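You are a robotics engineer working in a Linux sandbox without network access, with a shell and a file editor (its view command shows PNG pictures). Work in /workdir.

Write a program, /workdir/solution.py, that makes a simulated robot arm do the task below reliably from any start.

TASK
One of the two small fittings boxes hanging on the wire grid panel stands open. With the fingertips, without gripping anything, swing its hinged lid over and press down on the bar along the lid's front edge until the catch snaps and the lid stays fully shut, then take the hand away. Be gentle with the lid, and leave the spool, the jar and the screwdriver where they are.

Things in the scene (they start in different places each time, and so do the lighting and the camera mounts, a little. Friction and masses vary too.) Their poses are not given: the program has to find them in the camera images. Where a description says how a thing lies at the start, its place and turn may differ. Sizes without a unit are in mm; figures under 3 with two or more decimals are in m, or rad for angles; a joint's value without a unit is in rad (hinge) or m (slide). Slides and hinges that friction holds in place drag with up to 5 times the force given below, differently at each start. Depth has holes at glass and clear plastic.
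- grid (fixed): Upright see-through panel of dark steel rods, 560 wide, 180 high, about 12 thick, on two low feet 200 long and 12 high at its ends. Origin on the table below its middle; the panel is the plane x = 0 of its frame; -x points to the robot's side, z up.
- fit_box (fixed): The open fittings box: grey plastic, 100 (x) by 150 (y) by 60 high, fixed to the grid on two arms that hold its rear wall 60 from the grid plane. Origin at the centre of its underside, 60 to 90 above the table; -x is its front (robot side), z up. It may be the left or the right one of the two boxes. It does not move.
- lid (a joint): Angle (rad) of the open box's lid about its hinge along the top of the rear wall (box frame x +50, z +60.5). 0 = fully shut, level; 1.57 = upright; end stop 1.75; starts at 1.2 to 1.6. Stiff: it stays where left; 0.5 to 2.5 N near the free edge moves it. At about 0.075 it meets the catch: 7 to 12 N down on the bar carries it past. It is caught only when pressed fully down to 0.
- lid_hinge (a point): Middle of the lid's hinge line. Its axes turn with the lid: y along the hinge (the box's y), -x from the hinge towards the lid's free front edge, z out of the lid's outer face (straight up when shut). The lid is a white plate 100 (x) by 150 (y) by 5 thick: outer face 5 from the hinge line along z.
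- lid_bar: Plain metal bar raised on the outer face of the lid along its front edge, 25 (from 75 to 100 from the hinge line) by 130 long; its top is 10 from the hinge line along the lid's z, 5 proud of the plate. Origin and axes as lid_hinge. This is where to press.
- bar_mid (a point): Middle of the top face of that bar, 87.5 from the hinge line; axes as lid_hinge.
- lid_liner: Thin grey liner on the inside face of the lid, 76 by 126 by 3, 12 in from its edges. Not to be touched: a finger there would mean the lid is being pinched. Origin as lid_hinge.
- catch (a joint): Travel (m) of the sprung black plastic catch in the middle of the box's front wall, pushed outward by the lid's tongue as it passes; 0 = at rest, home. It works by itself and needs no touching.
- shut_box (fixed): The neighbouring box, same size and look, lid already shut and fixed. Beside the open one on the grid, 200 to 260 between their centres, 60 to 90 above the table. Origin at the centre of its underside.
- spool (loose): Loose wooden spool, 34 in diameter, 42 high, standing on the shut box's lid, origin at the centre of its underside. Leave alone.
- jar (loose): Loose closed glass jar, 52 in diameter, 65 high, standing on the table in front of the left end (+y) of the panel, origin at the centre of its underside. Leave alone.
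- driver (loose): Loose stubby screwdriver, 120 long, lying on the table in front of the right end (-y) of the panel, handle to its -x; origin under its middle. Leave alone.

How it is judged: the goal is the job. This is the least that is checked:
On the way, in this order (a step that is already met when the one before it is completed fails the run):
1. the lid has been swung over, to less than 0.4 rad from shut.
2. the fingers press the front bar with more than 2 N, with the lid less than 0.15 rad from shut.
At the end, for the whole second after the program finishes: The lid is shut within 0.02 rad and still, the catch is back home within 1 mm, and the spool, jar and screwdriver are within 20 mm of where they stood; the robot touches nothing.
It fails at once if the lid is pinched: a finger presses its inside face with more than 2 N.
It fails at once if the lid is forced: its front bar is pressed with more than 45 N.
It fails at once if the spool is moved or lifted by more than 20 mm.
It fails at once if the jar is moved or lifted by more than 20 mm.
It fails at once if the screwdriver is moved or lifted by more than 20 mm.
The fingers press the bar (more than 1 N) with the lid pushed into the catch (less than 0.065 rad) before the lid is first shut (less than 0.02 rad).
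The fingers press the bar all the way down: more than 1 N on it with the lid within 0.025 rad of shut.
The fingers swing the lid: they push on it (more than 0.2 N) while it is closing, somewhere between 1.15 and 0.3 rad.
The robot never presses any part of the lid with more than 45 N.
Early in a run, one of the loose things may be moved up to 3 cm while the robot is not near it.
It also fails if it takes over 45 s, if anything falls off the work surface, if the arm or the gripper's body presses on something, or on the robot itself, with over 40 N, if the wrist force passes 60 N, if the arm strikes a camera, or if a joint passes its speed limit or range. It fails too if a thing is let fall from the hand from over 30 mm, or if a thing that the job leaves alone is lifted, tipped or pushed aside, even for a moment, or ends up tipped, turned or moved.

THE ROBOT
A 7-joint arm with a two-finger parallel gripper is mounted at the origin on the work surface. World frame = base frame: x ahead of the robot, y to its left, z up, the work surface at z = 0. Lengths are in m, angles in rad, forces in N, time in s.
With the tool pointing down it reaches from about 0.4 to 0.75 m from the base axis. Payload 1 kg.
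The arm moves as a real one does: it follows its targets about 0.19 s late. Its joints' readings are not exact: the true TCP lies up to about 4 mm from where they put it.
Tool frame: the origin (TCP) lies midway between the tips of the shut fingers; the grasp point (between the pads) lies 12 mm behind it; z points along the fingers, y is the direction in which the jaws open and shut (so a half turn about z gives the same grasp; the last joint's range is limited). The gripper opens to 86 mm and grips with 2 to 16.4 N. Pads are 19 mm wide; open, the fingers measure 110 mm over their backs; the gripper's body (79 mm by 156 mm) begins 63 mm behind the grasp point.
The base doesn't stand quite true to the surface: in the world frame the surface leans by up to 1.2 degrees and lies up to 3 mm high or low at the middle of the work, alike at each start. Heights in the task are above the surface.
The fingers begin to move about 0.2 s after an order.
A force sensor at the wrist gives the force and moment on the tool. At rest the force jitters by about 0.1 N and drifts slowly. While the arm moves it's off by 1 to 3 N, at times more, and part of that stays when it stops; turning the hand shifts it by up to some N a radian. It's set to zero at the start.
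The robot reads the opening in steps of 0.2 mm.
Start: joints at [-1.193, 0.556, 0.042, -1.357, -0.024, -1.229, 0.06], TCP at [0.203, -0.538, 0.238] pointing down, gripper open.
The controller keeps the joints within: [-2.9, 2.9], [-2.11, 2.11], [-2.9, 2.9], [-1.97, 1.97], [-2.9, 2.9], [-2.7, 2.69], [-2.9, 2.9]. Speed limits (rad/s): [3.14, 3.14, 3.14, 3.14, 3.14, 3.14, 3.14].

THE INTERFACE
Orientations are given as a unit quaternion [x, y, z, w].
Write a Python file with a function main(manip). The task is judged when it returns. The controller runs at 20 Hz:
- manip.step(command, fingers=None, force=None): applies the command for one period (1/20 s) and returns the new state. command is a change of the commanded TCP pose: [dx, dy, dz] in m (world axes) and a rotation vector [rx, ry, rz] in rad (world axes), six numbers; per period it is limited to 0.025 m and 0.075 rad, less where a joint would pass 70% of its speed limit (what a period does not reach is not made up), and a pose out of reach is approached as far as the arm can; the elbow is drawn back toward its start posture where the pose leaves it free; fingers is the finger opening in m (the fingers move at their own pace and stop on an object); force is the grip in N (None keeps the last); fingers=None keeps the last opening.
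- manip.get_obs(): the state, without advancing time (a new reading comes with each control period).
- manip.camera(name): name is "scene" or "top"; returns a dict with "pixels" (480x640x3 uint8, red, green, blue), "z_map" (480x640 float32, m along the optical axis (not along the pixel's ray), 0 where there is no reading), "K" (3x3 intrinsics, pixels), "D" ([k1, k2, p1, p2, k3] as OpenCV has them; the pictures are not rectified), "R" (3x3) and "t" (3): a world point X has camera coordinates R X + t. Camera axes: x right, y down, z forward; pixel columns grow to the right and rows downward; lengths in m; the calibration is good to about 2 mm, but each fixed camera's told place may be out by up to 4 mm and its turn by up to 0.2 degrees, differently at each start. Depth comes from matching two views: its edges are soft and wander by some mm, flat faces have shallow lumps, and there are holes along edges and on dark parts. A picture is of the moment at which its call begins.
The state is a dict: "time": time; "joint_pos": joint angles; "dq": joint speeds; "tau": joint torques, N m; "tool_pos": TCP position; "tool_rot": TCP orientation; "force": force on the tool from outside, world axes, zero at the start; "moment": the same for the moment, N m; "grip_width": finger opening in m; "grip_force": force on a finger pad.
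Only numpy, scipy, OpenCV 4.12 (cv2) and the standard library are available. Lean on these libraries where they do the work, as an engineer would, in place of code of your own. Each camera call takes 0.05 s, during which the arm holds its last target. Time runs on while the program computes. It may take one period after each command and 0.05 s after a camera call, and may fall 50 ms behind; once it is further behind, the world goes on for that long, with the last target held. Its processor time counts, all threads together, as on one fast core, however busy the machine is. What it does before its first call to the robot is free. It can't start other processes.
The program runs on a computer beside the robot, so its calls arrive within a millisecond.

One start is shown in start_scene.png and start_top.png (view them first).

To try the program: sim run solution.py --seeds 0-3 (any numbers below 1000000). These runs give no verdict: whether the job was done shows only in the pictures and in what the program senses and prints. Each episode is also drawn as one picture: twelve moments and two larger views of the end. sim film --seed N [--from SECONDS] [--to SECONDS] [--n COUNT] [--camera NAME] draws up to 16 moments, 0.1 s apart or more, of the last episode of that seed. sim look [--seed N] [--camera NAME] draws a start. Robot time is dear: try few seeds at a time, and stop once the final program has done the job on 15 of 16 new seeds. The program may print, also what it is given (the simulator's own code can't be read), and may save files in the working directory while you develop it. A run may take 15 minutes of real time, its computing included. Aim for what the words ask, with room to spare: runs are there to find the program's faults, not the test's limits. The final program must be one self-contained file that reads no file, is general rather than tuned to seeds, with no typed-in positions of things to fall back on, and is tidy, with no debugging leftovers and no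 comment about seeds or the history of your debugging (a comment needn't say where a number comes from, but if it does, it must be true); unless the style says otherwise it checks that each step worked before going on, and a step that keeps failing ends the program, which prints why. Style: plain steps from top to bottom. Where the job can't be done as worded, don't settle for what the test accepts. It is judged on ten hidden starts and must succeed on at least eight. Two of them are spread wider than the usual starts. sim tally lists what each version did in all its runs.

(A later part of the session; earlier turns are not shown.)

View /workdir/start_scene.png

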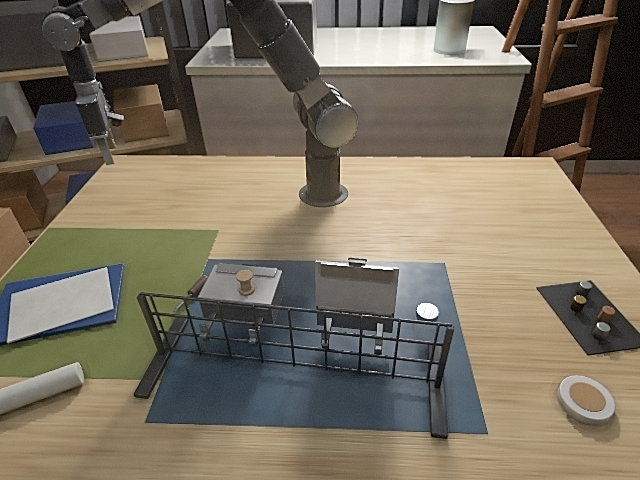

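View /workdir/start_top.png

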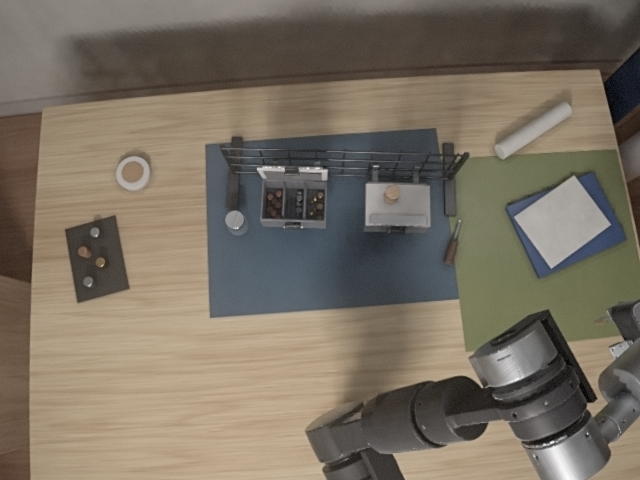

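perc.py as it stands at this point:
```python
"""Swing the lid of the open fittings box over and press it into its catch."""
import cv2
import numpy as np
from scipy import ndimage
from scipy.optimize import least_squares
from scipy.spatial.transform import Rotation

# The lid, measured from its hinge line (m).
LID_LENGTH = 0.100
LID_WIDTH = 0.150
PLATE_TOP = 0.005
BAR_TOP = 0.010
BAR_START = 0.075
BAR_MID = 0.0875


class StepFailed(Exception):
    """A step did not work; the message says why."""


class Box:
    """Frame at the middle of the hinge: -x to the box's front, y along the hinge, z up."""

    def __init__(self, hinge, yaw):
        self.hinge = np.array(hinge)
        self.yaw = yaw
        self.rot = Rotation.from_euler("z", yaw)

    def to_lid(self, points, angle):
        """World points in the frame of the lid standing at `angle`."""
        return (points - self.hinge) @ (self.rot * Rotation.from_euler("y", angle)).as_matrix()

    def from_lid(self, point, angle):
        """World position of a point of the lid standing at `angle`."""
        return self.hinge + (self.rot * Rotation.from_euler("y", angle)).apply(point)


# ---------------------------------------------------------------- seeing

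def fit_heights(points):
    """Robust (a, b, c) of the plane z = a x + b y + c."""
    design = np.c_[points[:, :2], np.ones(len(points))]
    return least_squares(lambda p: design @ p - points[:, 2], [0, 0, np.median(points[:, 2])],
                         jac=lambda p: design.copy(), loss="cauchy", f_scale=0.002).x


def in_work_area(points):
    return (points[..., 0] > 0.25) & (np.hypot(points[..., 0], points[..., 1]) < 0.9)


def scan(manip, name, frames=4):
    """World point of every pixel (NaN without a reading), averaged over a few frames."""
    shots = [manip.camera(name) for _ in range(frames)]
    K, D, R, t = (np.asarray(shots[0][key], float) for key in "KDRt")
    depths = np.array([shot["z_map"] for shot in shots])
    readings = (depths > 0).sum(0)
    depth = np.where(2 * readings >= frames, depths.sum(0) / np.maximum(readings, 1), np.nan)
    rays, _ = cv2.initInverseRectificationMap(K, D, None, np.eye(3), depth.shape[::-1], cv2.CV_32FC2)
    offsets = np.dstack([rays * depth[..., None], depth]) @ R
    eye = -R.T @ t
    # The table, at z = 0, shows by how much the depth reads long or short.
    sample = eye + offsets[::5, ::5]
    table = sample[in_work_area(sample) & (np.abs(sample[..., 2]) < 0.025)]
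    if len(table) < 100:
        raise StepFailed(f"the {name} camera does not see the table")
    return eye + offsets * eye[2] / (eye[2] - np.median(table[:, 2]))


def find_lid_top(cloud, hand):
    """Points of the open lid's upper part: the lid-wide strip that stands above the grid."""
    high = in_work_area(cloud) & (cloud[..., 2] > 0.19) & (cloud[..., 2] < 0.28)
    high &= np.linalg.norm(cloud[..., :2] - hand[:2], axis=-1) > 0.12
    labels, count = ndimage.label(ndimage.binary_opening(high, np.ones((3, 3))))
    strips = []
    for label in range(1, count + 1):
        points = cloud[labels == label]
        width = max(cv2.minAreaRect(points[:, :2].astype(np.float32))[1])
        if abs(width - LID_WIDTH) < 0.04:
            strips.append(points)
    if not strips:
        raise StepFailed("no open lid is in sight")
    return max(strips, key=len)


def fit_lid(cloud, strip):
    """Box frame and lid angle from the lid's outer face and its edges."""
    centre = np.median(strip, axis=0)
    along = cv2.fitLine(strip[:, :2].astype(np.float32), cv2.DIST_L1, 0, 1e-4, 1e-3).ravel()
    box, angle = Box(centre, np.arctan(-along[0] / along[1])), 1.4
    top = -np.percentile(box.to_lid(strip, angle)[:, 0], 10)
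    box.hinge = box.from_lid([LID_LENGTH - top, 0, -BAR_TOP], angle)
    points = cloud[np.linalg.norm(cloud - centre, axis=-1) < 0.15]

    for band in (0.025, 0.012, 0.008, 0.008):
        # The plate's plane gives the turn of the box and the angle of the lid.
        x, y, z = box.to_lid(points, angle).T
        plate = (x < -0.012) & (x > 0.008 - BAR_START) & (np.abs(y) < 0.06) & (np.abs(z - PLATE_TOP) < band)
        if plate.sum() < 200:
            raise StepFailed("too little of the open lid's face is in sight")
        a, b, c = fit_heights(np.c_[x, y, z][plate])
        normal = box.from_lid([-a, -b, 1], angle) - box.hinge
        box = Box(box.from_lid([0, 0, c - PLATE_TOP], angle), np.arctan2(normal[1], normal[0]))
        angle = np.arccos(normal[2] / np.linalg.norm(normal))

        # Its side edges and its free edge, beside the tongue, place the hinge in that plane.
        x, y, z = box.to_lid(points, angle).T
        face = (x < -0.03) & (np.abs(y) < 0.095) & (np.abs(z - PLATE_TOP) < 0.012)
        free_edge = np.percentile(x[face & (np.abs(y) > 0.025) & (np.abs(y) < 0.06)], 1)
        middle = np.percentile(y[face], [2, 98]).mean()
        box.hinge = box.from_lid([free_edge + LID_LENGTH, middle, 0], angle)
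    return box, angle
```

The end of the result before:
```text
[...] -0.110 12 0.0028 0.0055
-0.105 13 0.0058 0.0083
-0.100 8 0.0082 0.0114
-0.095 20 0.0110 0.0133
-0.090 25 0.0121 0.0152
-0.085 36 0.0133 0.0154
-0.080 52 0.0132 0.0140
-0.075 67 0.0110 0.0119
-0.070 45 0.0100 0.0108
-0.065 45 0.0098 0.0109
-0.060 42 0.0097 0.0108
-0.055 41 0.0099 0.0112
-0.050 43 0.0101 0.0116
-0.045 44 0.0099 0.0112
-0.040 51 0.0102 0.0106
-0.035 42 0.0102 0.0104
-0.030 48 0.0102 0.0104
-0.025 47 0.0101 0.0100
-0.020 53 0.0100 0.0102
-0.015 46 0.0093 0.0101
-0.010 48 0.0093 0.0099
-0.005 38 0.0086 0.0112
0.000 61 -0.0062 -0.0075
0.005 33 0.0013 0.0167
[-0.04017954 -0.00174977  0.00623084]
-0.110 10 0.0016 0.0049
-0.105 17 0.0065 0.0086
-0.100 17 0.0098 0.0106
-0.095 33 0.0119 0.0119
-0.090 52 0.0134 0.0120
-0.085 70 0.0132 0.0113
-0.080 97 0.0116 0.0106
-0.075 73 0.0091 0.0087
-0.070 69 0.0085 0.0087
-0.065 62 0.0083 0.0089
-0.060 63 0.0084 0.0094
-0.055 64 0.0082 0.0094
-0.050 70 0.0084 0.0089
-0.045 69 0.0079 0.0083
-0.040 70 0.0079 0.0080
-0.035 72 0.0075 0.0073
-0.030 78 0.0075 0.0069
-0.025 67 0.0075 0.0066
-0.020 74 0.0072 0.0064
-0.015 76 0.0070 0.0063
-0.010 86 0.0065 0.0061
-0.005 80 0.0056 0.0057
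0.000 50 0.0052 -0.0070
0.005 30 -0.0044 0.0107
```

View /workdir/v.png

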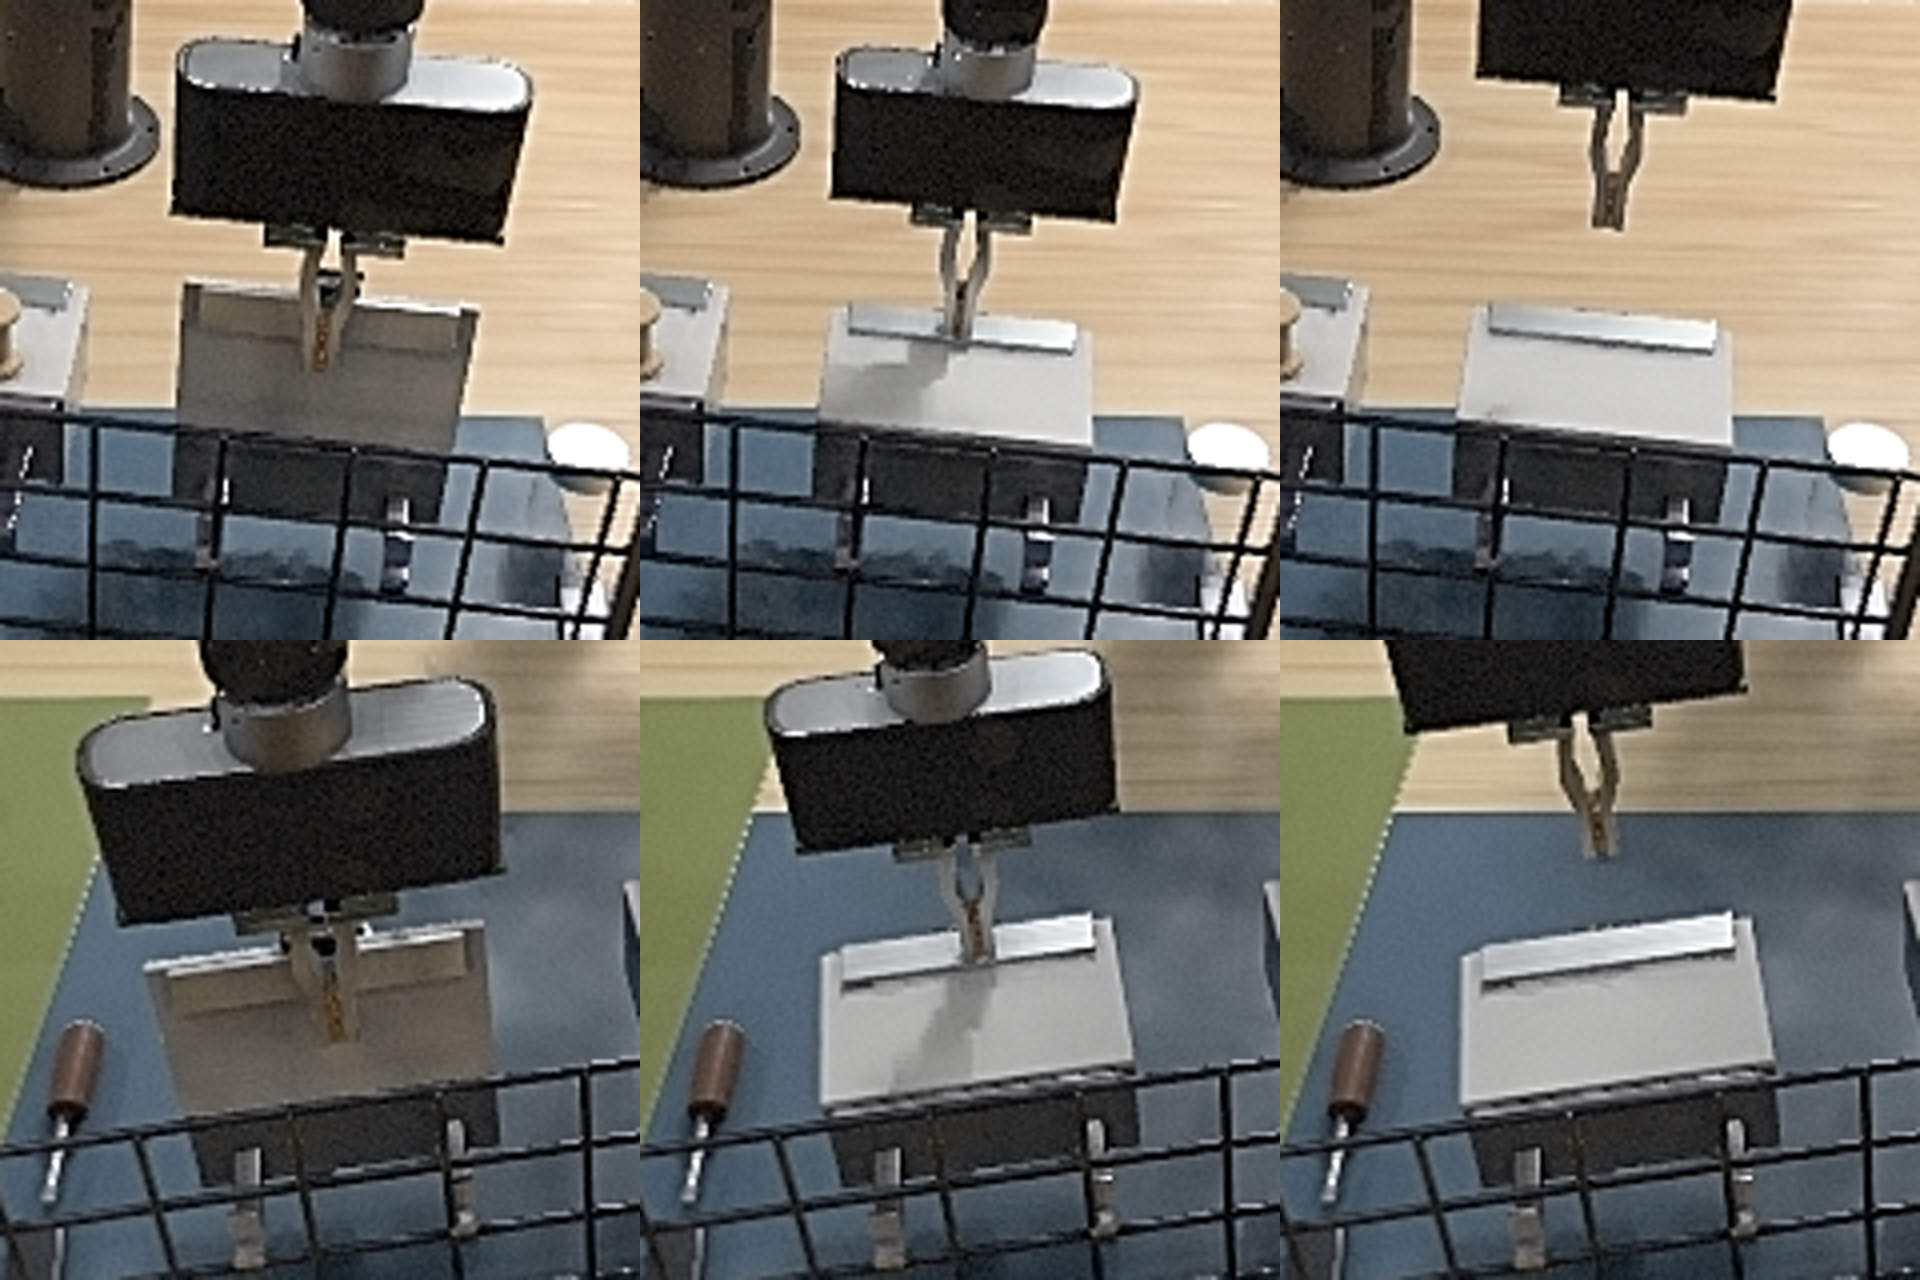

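```bash
cd /workdir; python3 - <<'E'
s=open('perc.py').read()
s=s.replace('''BAR_MID = 0.0875
''','''BAR_MID = 0.0875
FRONT_RIM = 0.0985      # middle of the box's front wall
EDGE_LOSS = 0.003       # how far inside a true edge the depth picture ends

# The arm (s, m).
PERIOD = 0.05
TIP_CORNER = 0.007      # from the TCP to the edge of the fingertips that leads the swing
HAND_LENGTH = 0.25      # roughly, from the wrist to the TCP
EASY_REACH = (0.45, 0.71)
TRAVEL_HEIGHT = 0.14    # above the hinge, clear of the upright lid and its tongue

# The job (rad, m, N).
SWING_END = 0.17        # the swing stops short of the catch
SWUNG = 0.35            # a lid below this angle is ready to be pressed
SNAP_TRAVEL = 0.003     # the catch has let go when the bar has sunk this far ...
SNAP_DROP = 3.5         # ... and the force has fallen by this much
SEAT_FORCE = 11.0       # rise in force after the snap that shows the lid is down
TOUCH_FORCE = 3.0
SHUT_PLAY = 0.0013      # most that the bar of a caught lid may rise when let go
BUMP_LIMIT = 9.0
SWING_LIMIT = 25.0
PRESS_LIMIT = 32.0
''')
s=s.replace("np.abs(y) < 0.06)], 1)\n","np.abs(y) < 0.06)], 1) - EDGE_LOSS\n")
s+='''

def locate_box(manip):
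    """Frame of the open box and the angle of its lid."""
    cloud = scan(manip, "scene")
    box, angle = fit_lid(cloud, find_lid_top(cloud, np.asarray(manip.get_obs()["tool_pos"])))
    if not (0.9 < angle < 1.85 and 0.095 < box.hinge[2] < 0.175):
        raise StepFailed(f"unlikely lid: angle {angle:.2f} rad, hinge {box.hinge[2]:.3f} m high")

    # The cameras err independently: where the top one sees the front rim, meet it half way.
    x, y, z = box.to_lid(scan(manip, "top").reshape(-1, 3), 0).T
    rim = (np.abs(x + FRONT_RIM) < 0.02) & (np.abs(y) > 0.028) & (np.abs(y) < 0.06) & (np.abs(z) < 0.028)
    if rim.sum() >= 30:
        box.hinge = box.from_lid([(np.median(x[rim]) + FRONT_RIM) / 2, 0, 0], 0)
    return box, angle


def see_lid_angle(manip, box):
    """Angle of the lid about its known hinge, good to about 0.1 rad."""
    x, y, z = box.to_lid(scan(manip, "scene", frames=2).reshape(-1, 3), 0).T
    radius, bearing = np.hypot(x, z), np.arctan2(z, -x)
    plate = (radius > 0.04) & (radius < 0.07) & (np.abs(y) > 0.025) & (np.abs(y) < 0.06)
    plate &= (bearing > -0.15) & (bearing < 2.0)
    if plate.sum() < 50:
        raise StepFailed("the lid is out of sight")
    return np.median(bearing[plate] - np.arcsin(PLATE_TOP / radius[plate]))


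# ---------------------------------------------------------------- moving

class Arm:
    """Drives the TCP through absolute poses, with the fingers shut and the force watched."""

    def __init__(self, manip):
        self.manip = manip
        self.state = manip.get_obs()
        self.force_zero = np.zeros(3)
        self.adopt_pose()

    @property
    def tip(self):
        return np.array(self.state["tool_pos"])

    @property
    def force(self):
        return self.state["force"] - self.force_zero

    def adopt_pose(self):
        """Take the measured pose for the commanded one; valid at rest in free air."""
        self.target, self.rot = self.tip, Rotation.from_quat(self.state["tool_rot"])

    def step(self, target, rot=None, limit=np.inf):
        rot = self.rot if rot is None else rot
        command = np.r_[target - self.target, (rot * self.rot.inv()).as_rotvec()]
        self.state = self.manip.step(command, fingers=0.0)
        self.target, self.rot = target, rot
        if np.linalg.norm(self.force) > limit:
            raise StepFailed(f"the hand met more than {limit:.0f} N at {self.tip.round(3)}")

    def settle(self):
        """Come to rest in free air and zero the force reading."""
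        readings = []
        for _ in range(12):
            self.step(self.target)
            readings.append(self.state["force"])
        self.force_zero = np.mean(readings[-5:], axis=0)

    def move(self, goal, speed, rot=None, limit=BUMP_LIMIT):
        """Ease to the goal at a mean speed, curving round the base."""
        start, end = (np.array([np.hypot(x, y), np.arctan2(y, x), z]) for x, y, z in (self.target, goal))
        start_rot = self.rot
        turn = np.zeros(3) if rot is None else (rot * start_rot.inv()).as_rotvec()
        seconds = max(np.linalg.norm(goal - self.target) / speed, np.linalg.norm(turn) / 0.6, 0.4)
        for phase in np.linspace(0, np.pi, round(seconds / PERIOD) + 1)[1:]:
            share = (1 - np.cos(phase)) / 2
            radius, bearing, z = start + share * (end - start)
            self.step(np.array([radius * np.cos(bearing), radius * np.sin(bearing), z]),
                      Rotation.from_rotvec(share * turn) * start_rot, limit)

    def back_off(self, goal, speed):
        """Leave a contact, whatever its force, and come to rest."""
        self.move(goal, speed, limit=np.inf)
        self.settle()


def on_bar(box, angle, gap=0.0, radius=BAR_MID):
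    """TCP position that puts the fingertips' leading edge `gap` off the bar, `radius` from the hinge."""
    return box.from_lid([-radius, 0, BAR_TOP + gap], angle) + box.rot.apply([TIP_CORNER, 0, 0])


def overhead(box, point):
    return np.r_[point[:2], box.hinge[2] + TRAVEL_HEIGHT]


def hand_orientation(box):
    """Fingers down, side by side along the hinge, leaning only to keep the wrist in easy reach."""
    nearest = np.linalg.norm(box.from_lid([-BAR_MID, 0, 0], 0)[:2])
    farthest = np.linalg.norm(on_bar(box, np.pi / 2, gap=0.02)[:2])
    wrist_shift = max(EASY_REACH[0] - nearest, 0) - max(farthest - EASY_REACH[1], 0)
    lean = np.clip(wrist_shift / HAND_LENGTH, -0.35, 0.35)
    return box.rot * Rotation.from_euler("xy", [np.pi, lean])


def sink_onto_bar(arm, box, angle, speed):
    """Lower the fingertips along the bar's arc from `angle`, yielding their height and upward force."""
    def path(a):
        return on_bar(box, a, radius=BAR_MID + TIP_CORNER)

    arm.back_off(path(angle), 0.04)
    forces = []
    for a in np.arange(angle, -0.25, -speed * PERIOD / BAR_MID):
        arm.step(path(a), limit=PRESS_LIMIT)
        forces.append(arm.force[2])
        yield arm.tip[2], np.mean(forces[-3:])
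    raise StepFailed("the fingers went past the shut lid's height without finding it firm")


# ---------------------------------------------------------------- the steps

def go_above_lid(arm, box, angle):
    goal = overhead(box, on_bar(box, angle, gap=0.02))
    arm.move(overhead(box, arm.target), 0.08)
    arm.move(goal, 0.25, hand_orientation(box))
    arm.settle()
    arm.adopt_pose()
    if np.linalg.norm(arm.tip - goal) > 0.012:
        raise StepFailed("the hand did not arrive")
    if arm.state["grip_width"] > 0.003:
        raise StepFailed("the fingers did not shut")


def swing_lid(arm, box):
    """Push the bar round the hinge from behind; returns the angle at which the lid is seen to stay."""
    angle = max(see_lid_angle(arm.manip, box), SWING_END)
    behind = on_bar(box, angle, gap=0.02)
    arm.back_off(overhead(box, arm.target), 0.08)
    arm.move(overhead(box, behind), 0.1)
    arm.move(behind, 0.04)
    arm.move(on_bar(box, angle), 0.025, limit=SWING_LIMIT)
    for a in np.arange(angle, SWING_END, -0.35 * PERIOD):
        arm.step(on_bar(box, a), limit=SWING_LIMIT)
    arm.move(on_bar(box, SWING_END), 0.025, limit=SWING_LIMIT)
    arm.back_off(on_bar(box, SWING_END, gap=0.012), 0.03)
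    angle = see_lid_angle(arm.manip, box)
    if angle > SWUNG:
        raise StepFailed(f"the lid still stands at {angle:.2f} rad")
    return angle


def press_lid(arm, box):
    """Press the bar through the catch onto its seat, let go, and feel that it has stayed down."""
    descent = sink_onto_bar(arm, box, SWING_END + 0.07, speed=0.004)
    peak, peak_height = 0.0, -np.inf
    for height, force in descent:
        if force > peak:
            peak, peak_height = force, height
        if force < peak - SNAP_DROP and height < peak_height - SNAP_TRAVEL:
            break

    least = force
    for seat_height, force in descent:
        least = min(least, force)
        if force > least + SEAT_FORCE:
            break
    arm.move(arm.target, 0.004, limit=PRESS_LIMIT)
    print(f"The catch gave at {peak:.1f} N; the lid seated {(peak_height - seat_height) * 1e3:.1f} mm lower.")

    for height, force in sink_onto_bar(arm, box, 0.16, speed=0.006):
        if force > TOUCH_FORCE:
            break
    rise = height - seat_height
    if abs(rise) > SHUT_PLAY:
        raise StepFailed(f"the bar is {rise * 1e3:+.1f} mm from where it was pressed to")
    return rise


def withdraw(arm, box):
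    arm.back_off(overhead(box, arm.target), 0.08)
    if np.linalg.norm(arm.tip - arm.target) > 0.015:
        raise StepFailed("the hand did not come away")


def attempt(what, action, *args, tries=2):
    for remaining in reversed(range(tries)):
        try:
            return action(*args)
        except StepFailed as fault:
            if not remaining:
                raise StepFailed(f"could not {what}: {fault}") from fault
            print(f"Trying again to {what}: {fault}.")


def main(manip):
    try:
        box, angle = attempt("find the open box", locate_box, manip, tries=3)
        print(f"Hinge at {box.hinge.round(3)}, turned {box.yaw:.2f} rad; lid open {angle:.2f} rad.")
        arm = Arm(manip)
        try:
            attempt("reach the lid", go_above_lid, arm, box, angle)
            angle = attempt("swing the lid over", swing_lid, arm, box)
            print(f"Lid swung to {angle:.2f} rad.")
            rise = attempt("press the lid shut", press_lid, arm, box)
        finally:
            attempt("take the hand away", withdraw, arm, box)
        angle = attempt("see the shut lid", see_lid_angle, manip, box)
        if angle > SWING_END:
            raise StepFailed(f"the lid felt shut but is seen at {angle:.2f} rad")
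        print(f"Done: the bar stayed {rise * 1e3:+.1f} mm from its seat; the lid is seen at {angle:.2f} rad.")
    except StepFailed as fault:
        print(f"Stopped: {fault}.")
'''
s=s.replace('''    arm.move(arm.target, 0.004, limit=PRESS_LIMIT)
''','''    arm.hold(0.3)
''').replace('''    def settle(self):
        """Come to rest in free air and zero the force reading."""
        readings = []
        for _ in range(12):
            self.step(self.target)
            readings.append(self.state["force"])
        self.force_zero = np.mean(readings[-5:], axis=0)
''','''    def hold(self, seconds):
        """Keep the target for a while; returns the mean raw force reading."""
        readings = []
        for _ in range(round(seconds / PERIOD)):
            self.step(self.target)
            readings.append(self.state["force"])
        return np.mean(readings, axis=0)

    def settle(self):
        """Come to rest in free air and zero the force reading."""
        self.hold(0.35)
        self.force_zero = self.hold(0.25)
''').replace('''    for height, force in sink_onto_bar(arm, box, 0.16, speed=0.006):
''','''    above_seat = (seat_height + 0.010 - on_bar(box, 0)[2]) / BAR_MID
    for height, force in sink_onto_bar(arm, box, above_seat, speed=0.005):
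''')
open('solution.py','w').write(s)
E
cat > wrap.txt <<'E'

_main=main
def main(manip):
    import pickle
    class W:
        log=[];pics=[]
        def step(s,c,**k):
            st=manip.step(c,**k);s.log.append(st)
            if st['force'][2]>7 and not s.pics and st['time']>14: s.pics.append(manip.camera('scene'))
            return st
        def get_obs(s): return manip.get_obs()
        def camera(s,n):
            s.last=manip.camera(n);return s.last
    w=W();_main(w)
    import time
    pickle.dump((w.log,w.pics,w.last),open('/workdir/data/L%d.pkl'%(w.log[-1]['tool_pos'][0]*1e4),'wb'))
E
cat > pl.py <<'E'
import pickle,glob,numpy as np,cv2
rows=[]
for f in sorted(glob.glob('data/L*.pkl')):
    L,p,last=pickle.load(open(f,'rb'));im=np.full((300,1200,3),255,np.uint8)
    t=np.array([s['time'] for s in L]);F=np.array([s['force'] for s in L]);P=np.array([s['tool_pos'] for s in L])
    for v in range(-10,30,5): cv2.line(im,(0,220-8*v),(1200,220-8*v),(220,)*3 if v else (0,)*3)
    for v in range(0,40,5): cv2.line(im,(v*36,0),(v*36,300),(220,)*3)
    for y,c in((F[:,0],(0,0,255)),(F[:,1],(0,160,0)),(F[:,2],(255,0,0)),((P[:,2]-P[:,2].min())*500,(0,0,0))): cv2.polylines(im,[np.c_[t*36,220-8*y].astype(np.int32)],False,c)
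    cv2.putText(im,f,(5,15),0,.5,(0,0,0));row=[im]
    for c in (p[0] if p else last,last):
        q=cv2.projectPoints(P[P[:,2].argmin()][None],cv2.Rodrigues(c['R'])[0],c['t'],c['K'],c['D'])[0].ravel().astype(int)-[50,40]
        row.append(cv2.resize(c['pixels'][q[1]:q[1]+100,q[0]:q[0]+100,::-1],(300,300),interpolation=cv2.INTER_CUBIC))
    rows.append(np.hstack(row))
cv2.imwrite('v.png',np.vstack(rows))
E
cat solution.py wrap.txt > dev.py; sim run dev.py --seeds 0,1,3,4; python3 pl.py
```

View /workdir/v.png

```text
seed 0: ran (26.67 s, 0.12 s of it while the program computed)
  peaks (forces smoothed over 0.04 s; joint_speed as a share of its limit): {'wrist_N': 16.77, 'joint_speed': 0.18}
  printed:
    Hinge at [ 0.643 -0.082  0.136], turned 0.01 rad; lid open 1.36 rad.
    Lid swung to 0.26 rad.
    The catch gave at 10.1 N; the lid seated 8.3 mm lower.
    Done: the bar stayed +0.2 mm from its seat; the lid is seen at 0.03 rad.
seed 1: ran (27.28 s, 0.13 s of it while the program computed)
  peaks (forces smoothed over 0.04 s; joint_speed as a share of its limit): {'wrist_N': 15.48, 'joint_speed': 0.19}
  printed:
    Hinge at [0.56  0.027 0.143], turned 0.41 rad; lid open 1.49 rad.
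    Lid swung to 0.17 rad.
    The catch gave at 9.5 N; the lid seated 8.1 mm lower.
    Done: the bar stayed +0.2 mm from its seat; the lid is seen at 0.03 rad.
seed 3: ran (27.99 s, 0.14 s of it while the program computed)
  peaks (forces smoothed over 0.04 s; joint_speed as a share of its limit): {'wrist_N': 19.98, 'joint_speed': 0.18}
  printed:
    Hinge at [ 0.602 -0.103  0.132], turned -0.10 rad; lid open 1.47 rad.
    Lid swung to 0.31 rad.
    The catch gave at 9.5 N; the lid seated 7.5 mm lower.
    Done: the bar stayed +0.1 mm from its seat; the lid is seen at 0.04 rad.
seed 4: ran (26.5 s, 0.05 s of it while the program computed)
  peaks (forces smoothed over 0.04 s; joint_speed as a share of its limit): {'wrist_N': 14.51, 'joint_speed': 0.18}
  printed:
    Hinge at [ 0.555 -0.165  0.144], turned -0.27 rad; lid open 1.42 rad.
    Lid swung to 0.18 rad.
    The catch gave at 9.2 N; the lid seated 8.5 mm lower.
    Done: the bar stayed +0.2 mm from its seat; the lid is seen at 0.02 rad.
seed 0 drawn, picture: /workdir/pics/film_12_0.png
seed 1 drawn, picture: /workdir/pics/film_12_1.png
seed 3 drawn, picture: /workdir/pics/film_12_3.png
seed 4 drawn, picture: /workdir/pics/film_12_4.png
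4 run
```

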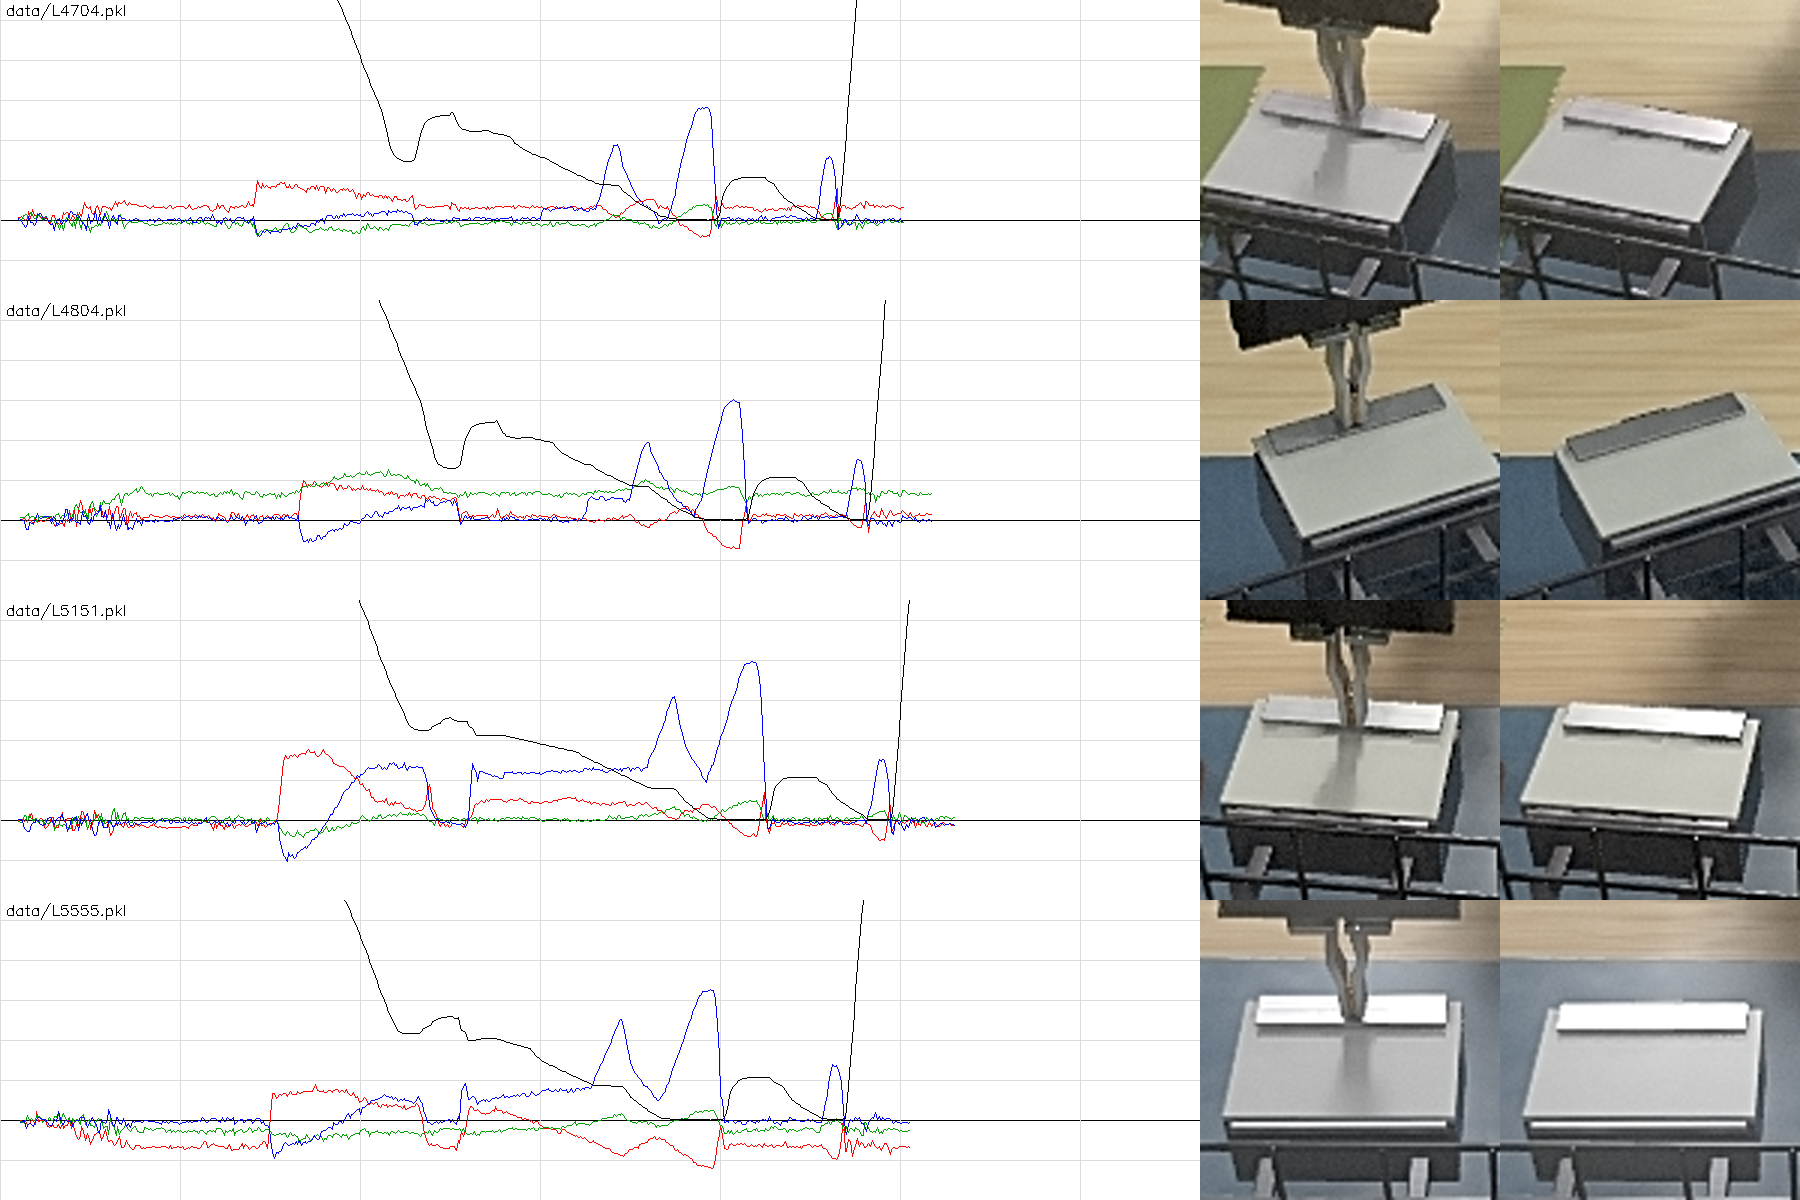

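```bash
cd /workdir; python3 - <<'E'
s=open('solution.py').read()
def r(a,b):
    global s
    assert s.count(a)==1,a
    s=s.replace(a,b)
r('''SWING_END = 0.17        # the swing stops short of the catch
SWUNG = 0.35            # a lid below this angle is ready to be pressed
''','''SWING_END = 0.27        # the swing brakes here, to stop short of the catch
LOOKS_SWUNG = 0.38
LOOKS_SHUT = 0.15
''')
r('''def overhead(''','''def tip_angle(arm, box, lift=0.0):
    """Angle at which the bar of the nearly shut lid is `lift` above the fingertips."""
    return (arm.tip[2] + lift - on_bar(box, 0)[2]) / BAR_MID


def overhead(''')
r('''def sink_onto_bar(arm, box, angle, speed):
    """Lower the fingertips along the bar's arc from `angle`, yielding their height and upward force."""''','''def sink_onto_bar(arm, box, speed):
    """Lift the fingertips clear, then lower them along the bar's arc, yielding height and upward force."""''')
r('''    arm.back_off(path(angle), 0.04)
''','''    angle = tip_angle(arm, box, lift=0.009)
    arm.back_off(path(angle), 0.03)
''')
r("returns the angle at which the lid is seen to stay","returns the angle at which the lid is then seen")
r('''    for a in np.arange(angle, SWING_END, -0.35 * PERIOD):
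        arm.step(on_bar(box, a), limit=SWING_LIMIT)
    arm.move(on_bar(box, SWING_END), 0.025, limit=SWING_LIMIT)
    arm.back_off(on_bar(box, SWING_END, gap=0.012), 0.03)
''','''    # A stiff hinge holds the arm back, so the measured height of the tips ends the swing.
    for a in np.arange(angle, 0.05, -0.35 * PERIOD):
        arm.step(on_bar(box, a), limit=SWING_LIMIT)
        if tip_angle(arm, box) < SWING_END:
            break
    arm.hold(0.4)
''')
r("angle > SWUNG","angle > LOOKS_SWUNG")
r("if angle > SWING_END","if angle > LOOKS_SHUT")
r("box, SWING_END + 0.07, speed","box, speed")
r('''    above_seat = (seat_height + 0.010 - on_bar(box, 0)[2]) / BAR_MID
''','')
r("box, above_seat, speed","box, speed")
r('''    angle = max(see_lid_angle(arm.manip, box), SWING_END)
    behind = on_bar(box, angle, gap=0.02)
    arm.back_off(overhead(box, arm.target), 0.08)
''','''    arm.back_off(overhead(box, arm.tip), 0.08)
    angle = max(see_lid_angle(arm.manip, box), SWING_END)
    behind = on_bar(box, angle, gap=0.02)
''')
r("TRAVEL_HEIGHT = 0.14 ","STAND_OFF = 0.02        # gap to the bar while going down behind the lid\nTRAVEL_HEIGHT = 0.14 ")
s=s.replace("gap=0.02)","gap=STAND_OFF)")
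open('solution.py','w').write(s)
E
rm data/L*; cat solution.py wrap.txt > dev.py; sim run dev.py --seeds 3
# exercise the leaning hand that extreme starts would need
sed 's/EASY_REACH = (0.45, 0.71)/EASY_REACH = (0.45, 0.665)/' dev.py > devfar.py; sim run devfar.py --seeds 2
sed 's/EASY_REACH = (0.45, 0.71)/EASY_REACH = (0.52, 0.71)/' dev.py > devnear.py; sim run devnear.py --seeds 5; python3 pl.py
python3 -c "
import pickle,glob,numpy as np
for f in sorted(glob.glob('data/L*')):
    q=np.array([s['joint_pos'] for s in pickle.load(open(f,'rb'))[0]]);print(f,q.min(0).round(2),q.max(0).round(2))"
```

View /workdir/v.png

```text
seed 3: ran (27.88 s, 0.08 s of it while the program computed)
  peaks (forces smoothed over 0.04 s; joint_speed as a share of its limit): {'wrist_N': 20.27, 'joint_speed': 0.18}
  printed:
    Hinge at [ 0.602 -0.103  0.132], turned -0.10 rad; lid open 1.47 rad.
    Lid swung to 0.23 rad.
    The catch gave at 15.5 N; the lid seated 7.9 mm lower.
    Done: the bar stayed +0.2 mm from its seat; the lid is seen at 0.03 rad.
seed 3 drawn, picture: /workdir/pics/film_13_3.png
1 run
seed 2: ran (27.6 s)
  peaks (forces smoothed over 0.04 s; joint_speed as a share of its limit): {'wrist_N': 17.42, 'joint_speed': 0.16}
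  printed:
    Hinge at [ 0.682 -0.075  0.123], turned 0.19 rad; lid open 1.58 rad.
    Lid swung to 0.16 rad.
    The catch gave at 12.9 N; the lid seated 8.0 mm lower.
    Done: the bar stayed +0.3 mm from its seat; the lid is seen at -0.00 rad.
seed 2 drawn, picture: /workdir/pics/film_14_2.png
1 run
seed 5: ran (26.56 s, 0.06 s of it while the program computed)
  peaks (forces smoothed over 0.04 s; joint_speed as a share of its limit): {'wrist_N': 16.94, 'joint_speed': 0.2}
  printed:
    Hinge at [0.505 0.15  0.131], turned -0.12 rad; lid open 1.55 rad.
    Lid swung to 0.16 rad.
    The catch gave at 14.4 N; the lid seated 6.8 mm lower.
    Done: the bar stayed +0.3 mm from its seat; the lid is seen at 0.03 rad.
seed 5 drawn, picture: /workdir/pics/film_15_5.png
1 run
data/L4180.pkl [-1.2   0.44  0.03 -1.65 -0.13 -1.66  0.06] [ 0.32  0.69  0.38 -1.1   0.11 -1.17  0.51]
data/L5149.pkl [-1.2   0.43 -0.03 -1.65 -0.2  -1.42 -0.06] [-0.11  0.68  0.34 -1.09  0.02 -0.91  0.1 ]
data/L5965.pkl [-1.2   0.47  0.01 -1.62 -0.2  -1.3  -0.42] [-0.16  0.72  0.39 -1.06  0.11 -0.69  0.06]
```

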